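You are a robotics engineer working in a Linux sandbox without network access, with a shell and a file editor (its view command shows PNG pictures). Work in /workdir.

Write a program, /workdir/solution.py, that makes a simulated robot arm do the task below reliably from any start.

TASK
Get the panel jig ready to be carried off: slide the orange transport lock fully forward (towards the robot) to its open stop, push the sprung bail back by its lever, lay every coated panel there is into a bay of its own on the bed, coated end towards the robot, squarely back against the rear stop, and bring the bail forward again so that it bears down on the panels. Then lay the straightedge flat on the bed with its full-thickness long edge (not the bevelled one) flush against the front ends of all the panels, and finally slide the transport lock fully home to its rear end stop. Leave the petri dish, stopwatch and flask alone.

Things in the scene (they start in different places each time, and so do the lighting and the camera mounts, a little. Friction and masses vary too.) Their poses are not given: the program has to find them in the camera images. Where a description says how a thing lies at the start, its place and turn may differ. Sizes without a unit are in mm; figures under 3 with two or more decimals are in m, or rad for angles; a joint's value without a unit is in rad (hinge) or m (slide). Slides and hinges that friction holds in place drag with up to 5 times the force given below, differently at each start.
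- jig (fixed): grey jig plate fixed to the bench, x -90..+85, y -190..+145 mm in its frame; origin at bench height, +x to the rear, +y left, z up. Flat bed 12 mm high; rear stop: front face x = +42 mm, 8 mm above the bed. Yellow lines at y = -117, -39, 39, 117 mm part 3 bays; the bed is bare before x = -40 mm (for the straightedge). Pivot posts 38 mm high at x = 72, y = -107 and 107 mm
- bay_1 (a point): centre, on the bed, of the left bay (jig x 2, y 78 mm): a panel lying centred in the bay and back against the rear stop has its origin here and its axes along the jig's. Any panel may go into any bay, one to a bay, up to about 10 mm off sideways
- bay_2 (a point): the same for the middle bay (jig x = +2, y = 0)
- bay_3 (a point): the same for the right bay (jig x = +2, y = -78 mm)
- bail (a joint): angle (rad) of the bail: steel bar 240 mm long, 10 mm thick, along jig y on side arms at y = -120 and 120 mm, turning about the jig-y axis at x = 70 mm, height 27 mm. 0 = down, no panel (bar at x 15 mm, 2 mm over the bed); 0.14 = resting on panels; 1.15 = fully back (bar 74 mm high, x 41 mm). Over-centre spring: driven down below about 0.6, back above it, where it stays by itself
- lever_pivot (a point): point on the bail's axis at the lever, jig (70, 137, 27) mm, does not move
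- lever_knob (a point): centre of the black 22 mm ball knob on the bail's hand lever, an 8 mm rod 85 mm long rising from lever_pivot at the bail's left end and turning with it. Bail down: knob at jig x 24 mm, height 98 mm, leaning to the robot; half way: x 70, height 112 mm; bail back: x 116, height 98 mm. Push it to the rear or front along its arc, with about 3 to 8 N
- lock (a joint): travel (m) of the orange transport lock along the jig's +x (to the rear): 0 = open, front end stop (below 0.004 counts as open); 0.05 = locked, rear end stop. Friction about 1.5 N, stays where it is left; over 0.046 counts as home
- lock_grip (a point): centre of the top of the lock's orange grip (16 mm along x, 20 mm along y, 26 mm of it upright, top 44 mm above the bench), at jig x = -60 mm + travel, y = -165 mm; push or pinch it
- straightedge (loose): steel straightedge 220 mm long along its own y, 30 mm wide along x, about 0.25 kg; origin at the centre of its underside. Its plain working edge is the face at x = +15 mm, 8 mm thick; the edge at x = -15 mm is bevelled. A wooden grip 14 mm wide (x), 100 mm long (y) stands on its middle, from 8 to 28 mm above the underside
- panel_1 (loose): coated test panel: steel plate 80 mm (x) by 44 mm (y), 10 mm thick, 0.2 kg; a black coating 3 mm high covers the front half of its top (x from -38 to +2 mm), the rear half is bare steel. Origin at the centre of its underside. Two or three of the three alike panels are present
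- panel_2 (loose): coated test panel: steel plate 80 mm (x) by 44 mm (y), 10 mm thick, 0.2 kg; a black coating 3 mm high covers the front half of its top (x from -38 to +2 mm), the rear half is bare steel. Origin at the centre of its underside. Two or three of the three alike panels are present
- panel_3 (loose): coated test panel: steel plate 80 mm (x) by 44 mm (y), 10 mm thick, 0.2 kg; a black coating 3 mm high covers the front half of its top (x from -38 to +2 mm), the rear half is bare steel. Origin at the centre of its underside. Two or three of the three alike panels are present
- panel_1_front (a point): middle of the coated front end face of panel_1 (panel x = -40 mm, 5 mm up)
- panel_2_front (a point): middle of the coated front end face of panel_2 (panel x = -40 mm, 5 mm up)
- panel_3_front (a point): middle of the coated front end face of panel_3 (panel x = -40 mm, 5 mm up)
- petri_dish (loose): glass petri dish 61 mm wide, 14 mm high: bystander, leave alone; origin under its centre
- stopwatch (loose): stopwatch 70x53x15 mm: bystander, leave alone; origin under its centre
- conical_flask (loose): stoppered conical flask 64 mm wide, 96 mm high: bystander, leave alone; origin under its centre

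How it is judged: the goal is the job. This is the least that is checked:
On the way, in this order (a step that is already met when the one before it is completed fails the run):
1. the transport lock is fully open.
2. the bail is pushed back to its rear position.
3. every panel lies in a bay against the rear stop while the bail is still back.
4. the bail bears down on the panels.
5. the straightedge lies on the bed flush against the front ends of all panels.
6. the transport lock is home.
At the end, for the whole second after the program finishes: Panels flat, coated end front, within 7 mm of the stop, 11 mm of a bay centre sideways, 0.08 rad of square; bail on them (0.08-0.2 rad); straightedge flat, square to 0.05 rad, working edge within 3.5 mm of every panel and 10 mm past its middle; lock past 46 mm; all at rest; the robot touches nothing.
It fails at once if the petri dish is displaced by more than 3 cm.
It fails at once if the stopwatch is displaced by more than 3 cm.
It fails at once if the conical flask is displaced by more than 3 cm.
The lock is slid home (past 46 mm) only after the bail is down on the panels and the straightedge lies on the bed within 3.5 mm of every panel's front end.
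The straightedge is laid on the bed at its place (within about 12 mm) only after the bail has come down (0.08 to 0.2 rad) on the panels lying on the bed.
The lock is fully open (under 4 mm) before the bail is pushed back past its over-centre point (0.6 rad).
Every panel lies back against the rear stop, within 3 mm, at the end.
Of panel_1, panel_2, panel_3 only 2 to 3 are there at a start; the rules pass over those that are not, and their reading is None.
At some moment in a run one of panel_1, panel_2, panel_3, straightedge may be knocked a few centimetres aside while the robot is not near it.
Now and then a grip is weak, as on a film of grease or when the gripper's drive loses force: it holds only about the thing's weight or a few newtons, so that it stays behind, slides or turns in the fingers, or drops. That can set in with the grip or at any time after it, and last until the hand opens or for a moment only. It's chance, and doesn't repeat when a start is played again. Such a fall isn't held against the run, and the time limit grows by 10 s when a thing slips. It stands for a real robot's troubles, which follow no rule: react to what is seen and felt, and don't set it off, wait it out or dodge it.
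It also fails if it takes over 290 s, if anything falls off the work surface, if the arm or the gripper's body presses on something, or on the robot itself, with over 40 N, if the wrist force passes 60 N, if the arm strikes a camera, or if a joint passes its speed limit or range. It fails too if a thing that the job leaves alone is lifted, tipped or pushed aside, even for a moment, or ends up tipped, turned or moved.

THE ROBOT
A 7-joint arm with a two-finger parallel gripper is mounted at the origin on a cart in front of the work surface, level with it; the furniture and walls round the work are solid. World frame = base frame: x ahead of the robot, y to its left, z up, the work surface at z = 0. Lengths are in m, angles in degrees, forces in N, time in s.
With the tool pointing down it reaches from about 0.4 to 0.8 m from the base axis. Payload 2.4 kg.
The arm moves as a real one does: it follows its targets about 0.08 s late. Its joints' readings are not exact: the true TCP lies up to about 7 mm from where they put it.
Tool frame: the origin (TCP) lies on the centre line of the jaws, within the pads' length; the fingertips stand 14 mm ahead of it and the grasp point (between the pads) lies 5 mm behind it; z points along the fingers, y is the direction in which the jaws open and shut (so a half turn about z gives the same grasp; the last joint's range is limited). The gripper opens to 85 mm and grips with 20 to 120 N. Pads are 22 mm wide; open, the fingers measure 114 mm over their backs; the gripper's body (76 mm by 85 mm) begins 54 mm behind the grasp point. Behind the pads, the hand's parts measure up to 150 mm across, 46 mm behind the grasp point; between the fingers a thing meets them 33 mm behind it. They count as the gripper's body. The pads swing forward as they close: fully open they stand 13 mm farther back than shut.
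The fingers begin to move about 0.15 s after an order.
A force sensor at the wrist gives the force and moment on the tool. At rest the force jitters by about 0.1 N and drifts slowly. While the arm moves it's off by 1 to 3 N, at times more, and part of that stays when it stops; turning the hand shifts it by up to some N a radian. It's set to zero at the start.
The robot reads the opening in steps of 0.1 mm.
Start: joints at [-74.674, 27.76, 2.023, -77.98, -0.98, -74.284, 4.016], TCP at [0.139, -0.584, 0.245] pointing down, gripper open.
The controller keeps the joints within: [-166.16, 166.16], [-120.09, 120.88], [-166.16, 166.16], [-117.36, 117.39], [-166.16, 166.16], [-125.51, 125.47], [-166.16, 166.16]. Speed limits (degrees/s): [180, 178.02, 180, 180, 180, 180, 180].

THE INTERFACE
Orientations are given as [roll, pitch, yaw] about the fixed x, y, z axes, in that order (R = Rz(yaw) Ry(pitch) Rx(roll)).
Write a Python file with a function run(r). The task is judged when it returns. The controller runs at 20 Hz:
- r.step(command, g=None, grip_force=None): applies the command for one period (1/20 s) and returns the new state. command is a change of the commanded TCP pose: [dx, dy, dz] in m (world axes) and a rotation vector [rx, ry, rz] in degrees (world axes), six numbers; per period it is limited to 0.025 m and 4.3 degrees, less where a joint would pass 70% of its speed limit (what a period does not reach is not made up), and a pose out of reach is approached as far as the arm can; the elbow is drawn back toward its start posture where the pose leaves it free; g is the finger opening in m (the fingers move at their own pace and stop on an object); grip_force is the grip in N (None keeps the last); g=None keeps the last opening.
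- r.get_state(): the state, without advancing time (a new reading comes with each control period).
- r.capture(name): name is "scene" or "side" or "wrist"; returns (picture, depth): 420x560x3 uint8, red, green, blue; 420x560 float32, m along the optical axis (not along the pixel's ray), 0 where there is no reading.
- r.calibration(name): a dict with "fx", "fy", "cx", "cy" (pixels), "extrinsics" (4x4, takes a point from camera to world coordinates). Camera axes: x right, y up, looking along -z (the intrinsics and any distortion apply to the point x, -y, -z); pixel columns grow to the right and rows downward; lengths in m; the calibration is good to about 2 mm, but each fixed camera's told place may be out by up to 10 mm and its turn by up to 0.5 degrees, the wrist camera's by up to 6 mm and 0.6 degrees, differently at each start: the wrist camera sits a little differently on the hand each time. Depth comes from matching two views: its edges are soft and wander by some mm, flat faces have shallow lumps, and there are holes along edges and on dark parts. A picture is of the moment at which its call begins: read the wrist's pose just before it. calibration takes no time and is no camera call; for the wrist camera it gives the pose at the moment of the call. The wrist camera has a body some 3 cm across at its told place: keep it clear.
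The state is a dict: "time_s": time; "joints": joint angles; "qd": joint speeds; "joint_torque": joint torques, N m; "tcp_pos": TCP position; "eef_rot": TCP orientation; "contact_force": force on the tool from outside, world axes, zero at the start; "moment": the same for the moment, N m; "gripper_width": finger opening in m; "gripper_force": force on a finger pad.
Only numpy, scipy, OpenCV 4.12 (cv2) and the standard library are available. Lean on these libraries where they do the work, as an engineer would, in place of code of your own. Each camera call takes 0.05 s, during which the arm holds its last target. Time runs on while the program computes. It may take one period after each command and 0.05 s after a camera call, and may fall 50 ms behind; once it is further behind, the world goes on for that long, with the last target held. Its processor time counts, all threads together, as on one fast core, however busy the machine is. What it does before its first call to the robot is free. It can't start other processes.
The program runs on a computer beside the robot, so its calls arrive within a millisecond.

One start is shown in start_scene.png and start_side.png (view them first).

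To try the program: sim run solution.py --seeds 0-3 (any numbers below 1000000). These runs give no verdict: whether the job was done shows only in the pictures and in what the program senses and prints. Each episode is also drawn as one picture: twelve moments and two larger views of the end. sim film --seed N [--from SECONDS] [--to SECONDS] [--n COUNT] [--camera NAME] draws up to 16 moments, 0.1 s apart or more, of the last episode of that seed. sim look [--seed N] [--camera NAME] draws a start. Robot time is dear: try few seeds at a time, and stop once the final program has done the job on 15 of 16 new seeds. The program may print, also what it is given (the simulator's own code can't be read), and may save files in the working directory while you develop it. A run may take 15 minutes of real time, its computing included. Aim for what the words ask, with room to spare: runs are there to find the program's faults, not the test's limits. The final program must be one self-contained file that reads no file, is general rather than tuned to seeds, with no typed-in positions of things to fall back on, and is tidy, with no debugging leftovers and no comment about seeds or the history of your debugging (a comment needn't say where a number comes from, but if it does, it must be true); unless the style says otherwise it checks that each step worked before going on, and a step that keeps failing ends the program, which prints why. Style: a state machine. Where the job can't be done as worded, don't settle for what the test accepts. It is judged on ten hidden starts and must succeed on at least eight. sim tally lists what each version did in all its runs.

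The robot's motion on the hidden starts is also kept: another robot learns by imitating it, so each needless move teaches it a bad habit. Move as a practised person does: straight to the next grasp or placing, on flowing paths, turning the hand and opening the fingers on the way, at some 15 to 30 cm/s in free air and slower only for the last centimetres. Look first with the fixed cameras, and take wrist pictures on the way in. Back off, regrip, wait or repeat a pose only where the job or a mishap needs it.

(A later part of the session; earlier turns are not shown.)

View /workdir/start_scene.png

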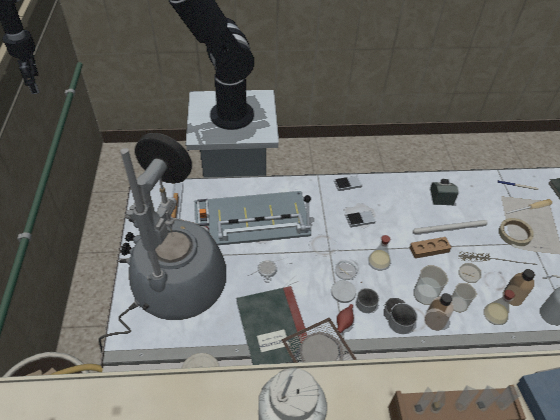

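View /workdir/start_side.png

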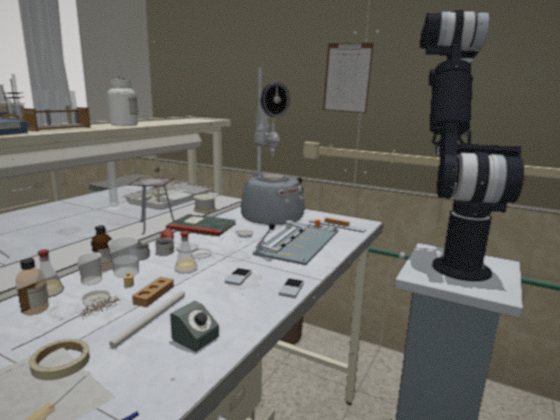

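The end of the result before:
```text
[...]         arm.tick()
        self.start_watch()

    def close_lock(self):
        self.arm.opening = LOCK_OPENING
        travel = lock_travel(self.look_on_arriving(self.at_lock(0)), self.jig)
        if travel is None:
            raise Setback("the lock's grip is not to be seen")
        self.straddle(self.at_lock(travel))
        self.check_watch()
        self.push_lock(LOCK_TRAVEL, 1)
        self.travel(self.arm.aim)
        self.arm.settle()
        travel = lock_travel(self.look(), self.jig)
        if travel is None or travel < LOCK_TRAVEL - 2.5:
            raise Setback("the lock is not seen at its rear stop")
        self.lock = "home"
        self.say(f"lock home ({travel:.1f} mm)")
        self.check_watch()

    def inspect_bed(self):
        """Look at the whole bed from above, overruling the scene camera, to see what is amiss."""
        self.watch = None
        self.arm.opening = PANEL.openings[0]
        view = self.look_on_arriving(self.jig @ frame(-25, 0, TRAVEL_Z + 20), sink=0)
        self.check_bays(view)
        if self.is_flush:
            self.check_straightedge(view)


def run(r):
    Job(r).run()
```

```bash
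cd /workdir && sim run solution.py --seeds 104-109 > o.txt 2>&1; cat o.txt | cut -c1-200
```

View /workdir/pics/film_51_103.png

```text
seed 104: ran (52.23 s, 0.18 s of it while the program computed)
  peaks (forces smoothed over 0.04 s; joint_speed as a share of its limit): {'wrist_N': 17.37, 'joint_speed': 0.53}
  printed:
      0.0 s  found the jig and 3 panels
      6.2 s  lock open (0.7 mm)
      9.8 s  bail back (65.5 degrees)
     13.8 s  lay_panel: the panel slipped out of the fingers
     19.8 s  panel seated in the bay at y = -78 mm
     27.1 s  panel seated in the bay at y = 0 mm
     34.7 s  panel seated in the bay at y = 78 mm
     38.0 s  bail down on the panels (8.5 degrees)
     46.3 s  straightedge flush (widest gap -0.2 mm)
     50.8 s  lock home (50.6 mm)
     50.8 s  the jig is ready to be carried off
seed 105: ran (64.01 s, 0.36 s of it while the program computed)
  peaks (forces smoothed over 0.04 s; joint_speed as a share of its limit): {'wrist_N': 14.79, 'joint_speed': 0.53}
  printed:
      0.0 s  found the jig and 2 panels
      6.3 s  lock open (0.5 mm)
      9.9 s  bail back (65.5 degrees)
     17.1 s  panel seated in the bay at y = -78 mm
     24.0 s  panel seated in the bay at y = 78 mm
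     27.3 s  bail down on the panels (8.5 degrees)
     32.5 s  something on the bed has moved
     37.3 s  inspect_bed: the panel at y = 78 mm is out of its bay
     40.7 s  bail back (65.5 degrees)
     46.6 s  panel seated in the bay at y = 78 mm
     49.9 s  bail down on the panels (8.5 degrees)
     58.2 s  straightedge flush (widest gap -0.3 mm)
     62.6 s  lock home (50.0 mm)
     62.6 s  the jig is ready to be carried off
seed 106: ran (49.32 s, 0.22 s of it while the program computed)
  peaks (forces smoothed over 0.04 s; joint_speed as a share of its limit): {'wrist_N': 44.25, 'joint_speed': 0.56}
  printed:
      0.0 s  found the jig and 3 panels
      5.9 s  lock open (0.4 mm)
      9.5 s  bail back (65.5 degrees)
     16.3 s  panel seated in the bay at y = -78 mm
     23.6 s  panel seated in the bay at y = 0 mm
     32.3 s  panel seated in the bay at y = 78 mm
     35.6 s  bail down on the panels (8.5 degrees)
     43.7 s  straightedge flush (widest gap 0.1 mm)
     47.9 s  lock home (50.0 mm)
     47.9 s  the jig is ready to be carried off
seed 107: ran (47.17 s, 0.17 s of it while the program computed)
  peaks (forces smoothed over 0.04 s; joint_speed as a share of its limit): {'wrist_N': 14.32, 'joint_speed': 0.55}
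  printed:
      0.0 s  found the jig and 3 panels
      6.1 s  lock open (0.6 mm)
      9.7 s  bail back (65.5 degrees)
     16.2 s  panel seated in the bay at y = -78 mm
     22.9 s  panel seated in the bay at y = 0 mm
     29.7 s  panel seated in the bay at y = 78 mm
     32.9 s  bail down on the panels (8.5 degrees)
     41.4 s  straightedge flush (widest gap -0.6 mm)
     45.8 s  lock home (50.2 mm)
     45.8 s  the jig is ready to be carried off
seed 108: ran (43.68 s, 0.33 s of it while the program computed)
  peaks (forces smoothed over 0.04 s; joint_speed as a share of its limit): {'wrist_N': 22.47, 'joint_speed': 0.53}
  printed:
      0.0 s  found the jig and 2 panels
      6.2 s  lock open (0.2 mm)
      9.8 s  bail back (65.5 degrees)
     16.2 s  panel seated in the bay at y = -78 mm
     25.9 s  panel seated in the bay at y = 78 mm
     29.2 s  bail down on the panels (8.5 degrees)
     37.7 s  straightedge flush (widest gap -0.2 mm)
     42.3 s  lock home (50.4 mm)
     42.3 s  the jig is ready to be carried off
seed 109: ran (49.3 s, 0.2 s of it while the program computed)
  peaks (forces smoothed over 0.04 s; joint_speed as a share of its limit): {'wrist_N': 15.22, 'joint_speed': 0.52}
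  printed:
      0.0 s  found the jig and 3 panels
      5.9 s  lock open (0.1 mm)
      9.5 s  bail back (65.5 degrees)
     17.6 s  panel seated in the bay at y = -78 mm
     24.4 s  panel seated in the bay at y = 0 mm
     31.8 s  panel seated in the bay at y = 78 mm
     35.0 s  bail down on the panels (8.5 degrees)
     43.6 s  straightedge flush (widest gap 0.0 mm)
     47.9 s  lock home (50.4 mm)
     47.9 s  the jig is ready to be carried off
seed 104 drawn, picture: /workdir/pics/film_57_104.png
seed 105 drawn, picture: /workdir/pics/film_57_105.png
seed 106 drawn, picture: /workdir/pics/film_57_106.png
seed 107 drawn, picture: /workdir/pics/film_57_107.png
seed 108 drawn, picture: /workdir/pics/film_57_108.png
seed 109 drawn, picture: /workdir/pics/film_57_109.png
6 run
```

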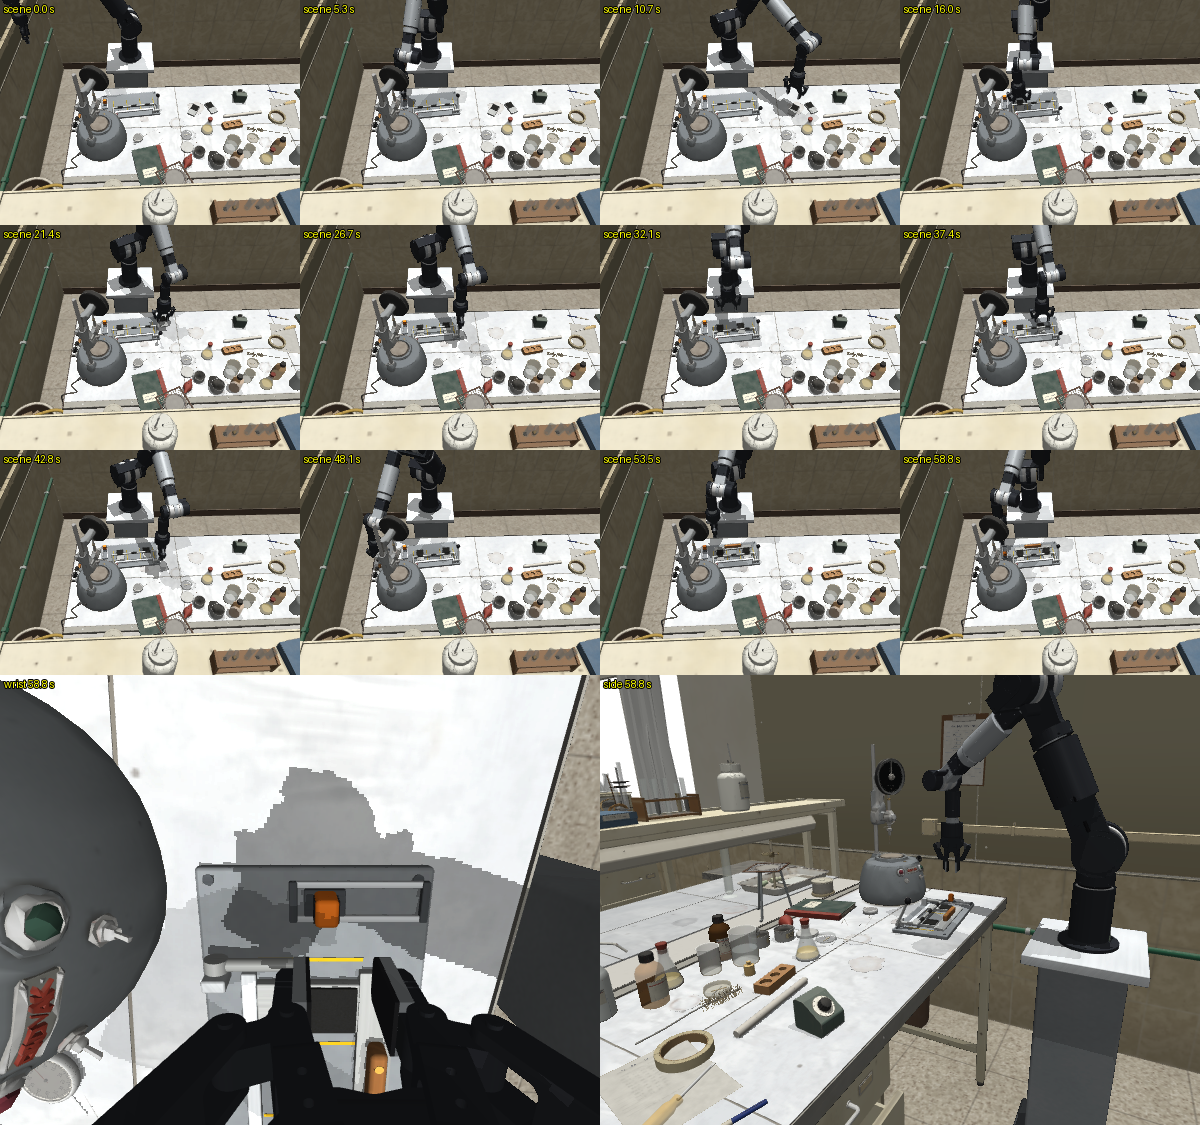

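```bash
cd /workdir && sim film --seed 106 --from 24 --to 30 --n 16 --camera wrist; cat p2.py
```

View /workdir/pics/film_57_106.png

```text
picture: /workdir/pics/part_6_106.png

# ---------------------------------------------------------------- grasp choice

def hand_clearance(hand, opening, obstacles):
    """Room left between obstacle points and the hand coming straight down to this pose."""
    x, y, z = local(hand, obstacles).T
    jaw, tip = opening / 2, -tip_depth(opening)
    # Half length along x, nearest and farthest |y|, lowest z.
    boxes = ((11, jaw, jaw + 8, tip), (11, jaw, jaw + 15, tip + 8), (18, 0, jaw + 22, tip + 37),
             (12, 0, min(jaw + 40, 70), tip + 50), (38, 0, 43, 59), (96, 0, 32, 113))
    gaps = np.min([np.max([abs(x) - length, near - abs(y), abs(y) - far, low - z], axis=0)
                   for length, near, far, low in boxes], axis=0)
    # A few stray depth pixels are not an obstacle.
    return np.partition(gaps, 3)[3] if len(gaps) > 3 else np.inf


def bail_points(jig, angle):
    """Points on the knob, the lever and the bar, which the fingers may hide from the camera."""
    ball = np.vstack([np.eye(3), -np.eye(3)])
    points = [on_arc(LEVER_LENGTH, LEVER_LEAN + angle, LEVER_Y) + KNOB_RADIUS * ball] * 4
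    points += [on_arc(radius, LEVER_LEAN + angle, LEVER_Y) + 4 * ball for radius in range(0, 80, 3)]
    points += [on_arc(BAR_ARM, BAR_LEAN + angle, y) + BAR_RADIUS * ball for y in range(-120, 121, 5)]
    return place(jig, np.vstack(points))


def things_around(part, pose, points):
    """The points near a part that belong neither to it nor to what it lies on."""
    near = local(pose, points)
    own = inside(part.outline, near, 4) & (near[:, 2] < WOOD_TOP + 3)
    return points[~own & (near[:, 2] > 5) & (np.hypot(near[:, 0], near[:, 1]) < 140)]


def camera_clearance(hand, tall):
    """Room for the wrist camera coming down, less a margin for the fixed cameras' error."""
    x, y, z = (tall - place(hand, CAMERA_AT)).T
    gaps = np.hypot(x, y)[z > -40] - 45
    return np.partition(gaps, 3)[3] if len(gaps) > 3 else np.inf


def choose_grasp(part, pose, obstacles, tall, hand_yaw):
    """(room for the hand, its pose, its opening) of the most natural grasp that clears things."""
    grip_yaw = min(part.grip_yaws, key=lambda yaw: abs(wrap(coords(pose)[3] + yaw - hand_yaw)))
    height = part.tip_z + tip_depth(part.width)
    best, best_merit = None, -np.inf
    for shift in part.grip_shifts:
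        hand = pose @ frame(yaw=grip_yaw) @ frame(shift, 0, height)
        for opening in part.openings:
            room = hand_clearance(hand, opening, obstacles)
            merit = min(room, 3) + min(camera_clearance(hand, tall), 0) / 8
            if merit == 3:
                return room, hand, opening
            if merit > best_merit + 0.3:
                best, best_merit = (room, hand, opening), merit
    return best


def choose_drag(pose, obstacles, jig):
    """The short free slide of a hemmed-in panel that gives the fingers most room, if any does."""
    def room(slide):
        low = obstacles[local(pose, obstacles)[:, 2] < 16]
        halfway, moved = frame(*slide / 2) @ pose, frame(*slide) @ pose
        hits = max(np.sum(inside(PANEL.outline, local(at, low))) for at in (halfway, moved))
        if hits > 10 or support(jig, moved[:3, 3]) != support(jig, pose[:3, 3]):
            return -np.inf
        hand = moved @ frame(PANEL.grip_shifts[0], 0, PANEL.tip_z + tip_depth(PANEL.width))
        return min(hand_clearance(hand, PANEL.openings[0], obstacles), 5)
    slides = [length * (at_height(pose, 0) @ frame(yaw=yaw))[:3, 0]
              for length in (22, 35) for yaw in (90, -90, 135, -135, 180, 45, -45, 0)]
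    best = max(slides, key=room)
    return best if room(best) > 0 else None


# ---------------------------------------------------------------- motion

PERIOD, LAG = 0.05, 0.12              # s; LAG runs from sending a target to reading it back
FAST, BRISK, SLOW, CREEP = 270, 180, 70, 10   # mm/s
TURN_RATE = 78                        # degrees/s
LAST_JOINT_LIMIT = 166
GRIP_FORCE, BUMP_FORCE, JOLT_FORCE = 60, 28, 9   # N
SMOOTHING = np.hanning(10)[1:-1] / np.hanning(10).sum()


class Setback(Exception):
    """A step did not work; `resume` may name the state that puts it right."""

    def __init__(self, reason, resume=None):
        super().__init__(reason)
        self.resume = resume


class Arm:
    """Moves the hand on rounded paths.

    A lead point runs along straight legs and the hand's target is its moving average, so
    that one leg flows into the next and the goal can be changed on the way.
    """

    def __init__(self, robot):
        self.robot, self.state = robot, robot.get_state()
        self.floor = 0.0                # the bench's height by the joints' readings
        self.opening = self.width
        self.lead = coords(self.told_pose)
        self.sent = self.lead.copy()
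        self.trim = np.zeros(6)         # makes up for sag and for what a period did not reach
        self.trail = deque([self.lead.copy()] * len(SMOOTHING), maxlen=len(SMOOTHING))
        self.history = deque([(self.state["time_s"], self.lead.copy())], maxlen=8)

    @property
    def told_pose(self):
        pose = np.eye(4)
        pose[:3, :3] = Rotation.from_euler("xyz", self.state["eef_rot"], degrees=True).as_matrix()
        pose[:3, 3] = np.asarray(self.state["tcp_pos"]) * 1000
        return pose @ UPRIGHT

    @property
    def pose(self):
        return frame(z=-self.floor) @ self.told_pose

    @property
    def aim(self):
        """Where the lead point is."""
        return frame(z=-self.floor) @ frame(*self.lead)

    @property
    def yaw(self):
        return self.lead[3]

    @property
    def width(self):
        return self.state["gripper_width"] * 1000

    @property
    def force(self):
        return np.asarray(self.state["contact_force"])

    def tick(self, free=True):
        """One control period; `free` means that the hand is not meant to be touching anything."""
        self.trail.append(self.lead.copy())
        target = SMOOTHING @ np.array(self.trail)
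        self.history.append((self.robot.get_state()["time_s"], target))
        command = target + self.trim
        turn = Rotation.from_matrix(frame(*command)[:3, :3] @ frame(*self.sent)[:3, :3].T)
        self.state = self.robot.step([*(command - self.sent)[:3] / 1000, *turn.as_rotvec(degrees=True)],
                                     self.opening / 1000, GRIP_FORCE)
        self.sent = command
        if free:
            times, targets = zip(*self.history)
            due = np.array([np.interp(self.state["time_s"] - LAG, times, axis) for axis in zip(*targets)])
            pace = np.linalg.norm(targets[-1] - targets[-2]) / PERIOD
            self.trim += 0.15 / (1 + (pace / 60) ** 2) * (due - coords(self.told_pose, target[3]))

    def halt(self):
        """Stop where the hand is, which also takes the load off whatever it touches."""
        self.lead[:3] = self.told_pose[:3, 3]
        self.lead[3:] = self.history[-1][1][3:]
        self.trail.extend([self.lead.copy()] * len(SMOOTHING))
        self.tick(free=False)

    def goal(self, pose):
        """Coordinates of a hand pose, with the yaw that keeps the last joint in its range."""
        pose = frame(z=self.floor) @ pose
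        nearest = coords(pose, self.yaw)
        if abs(nearest[3] - self.yaw) < 30:
            return nearest
        return coords(pose, np.degrees(np.arctan2(pose[1, 3], pose[0, 3])))

    def glide(self, pose, speed, until=None, free=True):
        """Run the lead point to a pose. Returns True if `until()` came true first."""
        start, end = self.lead.copy(), self.goal(pose)
        leg = end - start
        seconds = max(np.linalg.norm(leg[:3]) / speed, np.linalg.norm(leg[3:]) / TURN_RATE)
        steps, done = int(np.ceil(seconds / PERIOD - 0.2)), 0
        while done < steps:
            # At the end of the last joint's range the elbow has to swing instead, which takes longer.
            straining = abs(leg[3]) > 3 and -np.sign(leg[3]) * self.state["joints"][6] > LAST_JOINT_LIMIT - 22
            done = min(done + (0.4 if straining else 1), steps)
            self.lead = start + leg * done / steps
            if self._watched_tick(until, free):
                return True
        self.lead = end
        return False

    def settle(self, until=None, free=True, ticks=len(SMOOTHING)):
        """Let the hand catch up with the lead point."""
        return any(self._watched_tick(until, free) for _ in range(ticks))

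    def _watched_tick(self, until, free):
        before = np.linalg.norm(self.force)
        self.tick(free)
        load = np.linalg.norm(self.force)
        if load > max(BUMP_FORCE, before) or (free and load - before > JOLT_FORCE):
            self.halt()
            raise Setback("the hand met something in its way")
        return until is not None and until()

    def feel(self, direction, distance, threshold, until=None):
        """Creep along a direction; True once the force against it has grown by `threshold`."""
        recent = deque([-self.force @ direction], maxlen=12)
        steps = int(distance / (CREEP * PERIOD))
        for k in range(steps + len(SMOOTHING) // 2):
            if k < steps:
                self.lead[:3] += direction * CREEP * PERIOD
            self.tick(free=False)
            recent.append(-self.force @ direction)
            if recent[-1] - np.median(recent) > threshold or np.linalg.norm(self.force) > BUMP_FORCE:
                self.halt()
                return True
            if until is not None and until():
                break
        return False

    def rub(self, slide, lift_force):
        """Slide sideways while keeping the upward force on the hand at `lift_force`."""
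        steps = int(np.linalg.norm(slide) / (3 * CREEP * PERIOD))
        for k in range(steps + len(SMOOTHING)):
            if k < steps:
                self.lead[:3] += slide / steps
            self.trim[2] += np.clip(0.012 * (self.force[2] - lift_force), -0.3, 0.3)
            self._watched_tick(None, free=False)

    def set_fingers(self, opening):
        """Move the fingers and wait until they are there or have stopped on something."""
        self.opening = opening
        widths = deque(maxlen=3)
        for k in range(30):
            self.tick(free=False)
            widths.append(self.width)
            if abs(self.width - opening) < 2.5 or (k > 5 and np.ptp(widths) < 0.25):
                return


class Cameras:
    """Takes levelled views; the wrist camera's mount is corrected by the finger pads."""

    def __init__(self, robot, arm):
        self.robot, self.arm = robot, arm
        self.mount = None

    def measure_mount(self):
        lens, camera = self._calibration("wrist")
        told = within(self.arm.told_pose, camera)
        error = mount_error(self.robot.capture("wrist")[1], lens, told, self.arm.width)
        self.mount = frame(*-error) @ told
        return np.linalg.norm(error) < 12

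    def _calibration(self, name):
        lens = self.robot.calibration(name)
        camera = np.array(lens["extrinsics"], float)
        camera[:3, 3] *= 1000
        return lens, camera

    def fixed(self, name):
        return View(*self.robot.capture(name), *self._calibration(name))

    def both_fixed(self):
        return [self.fixed("scene"), self.fixed("side")]

    def wrist(self, jig):
        arm = self.arm
        arm.state = self.robot.get_state()
        hand = arm.told_pose
        view = View(*self.robot.capture("wrist"), self.robot.calibration("wrist"),
                    hand @ self.mount, jig, hand)
        arm.floor = view.floor
        return view
```

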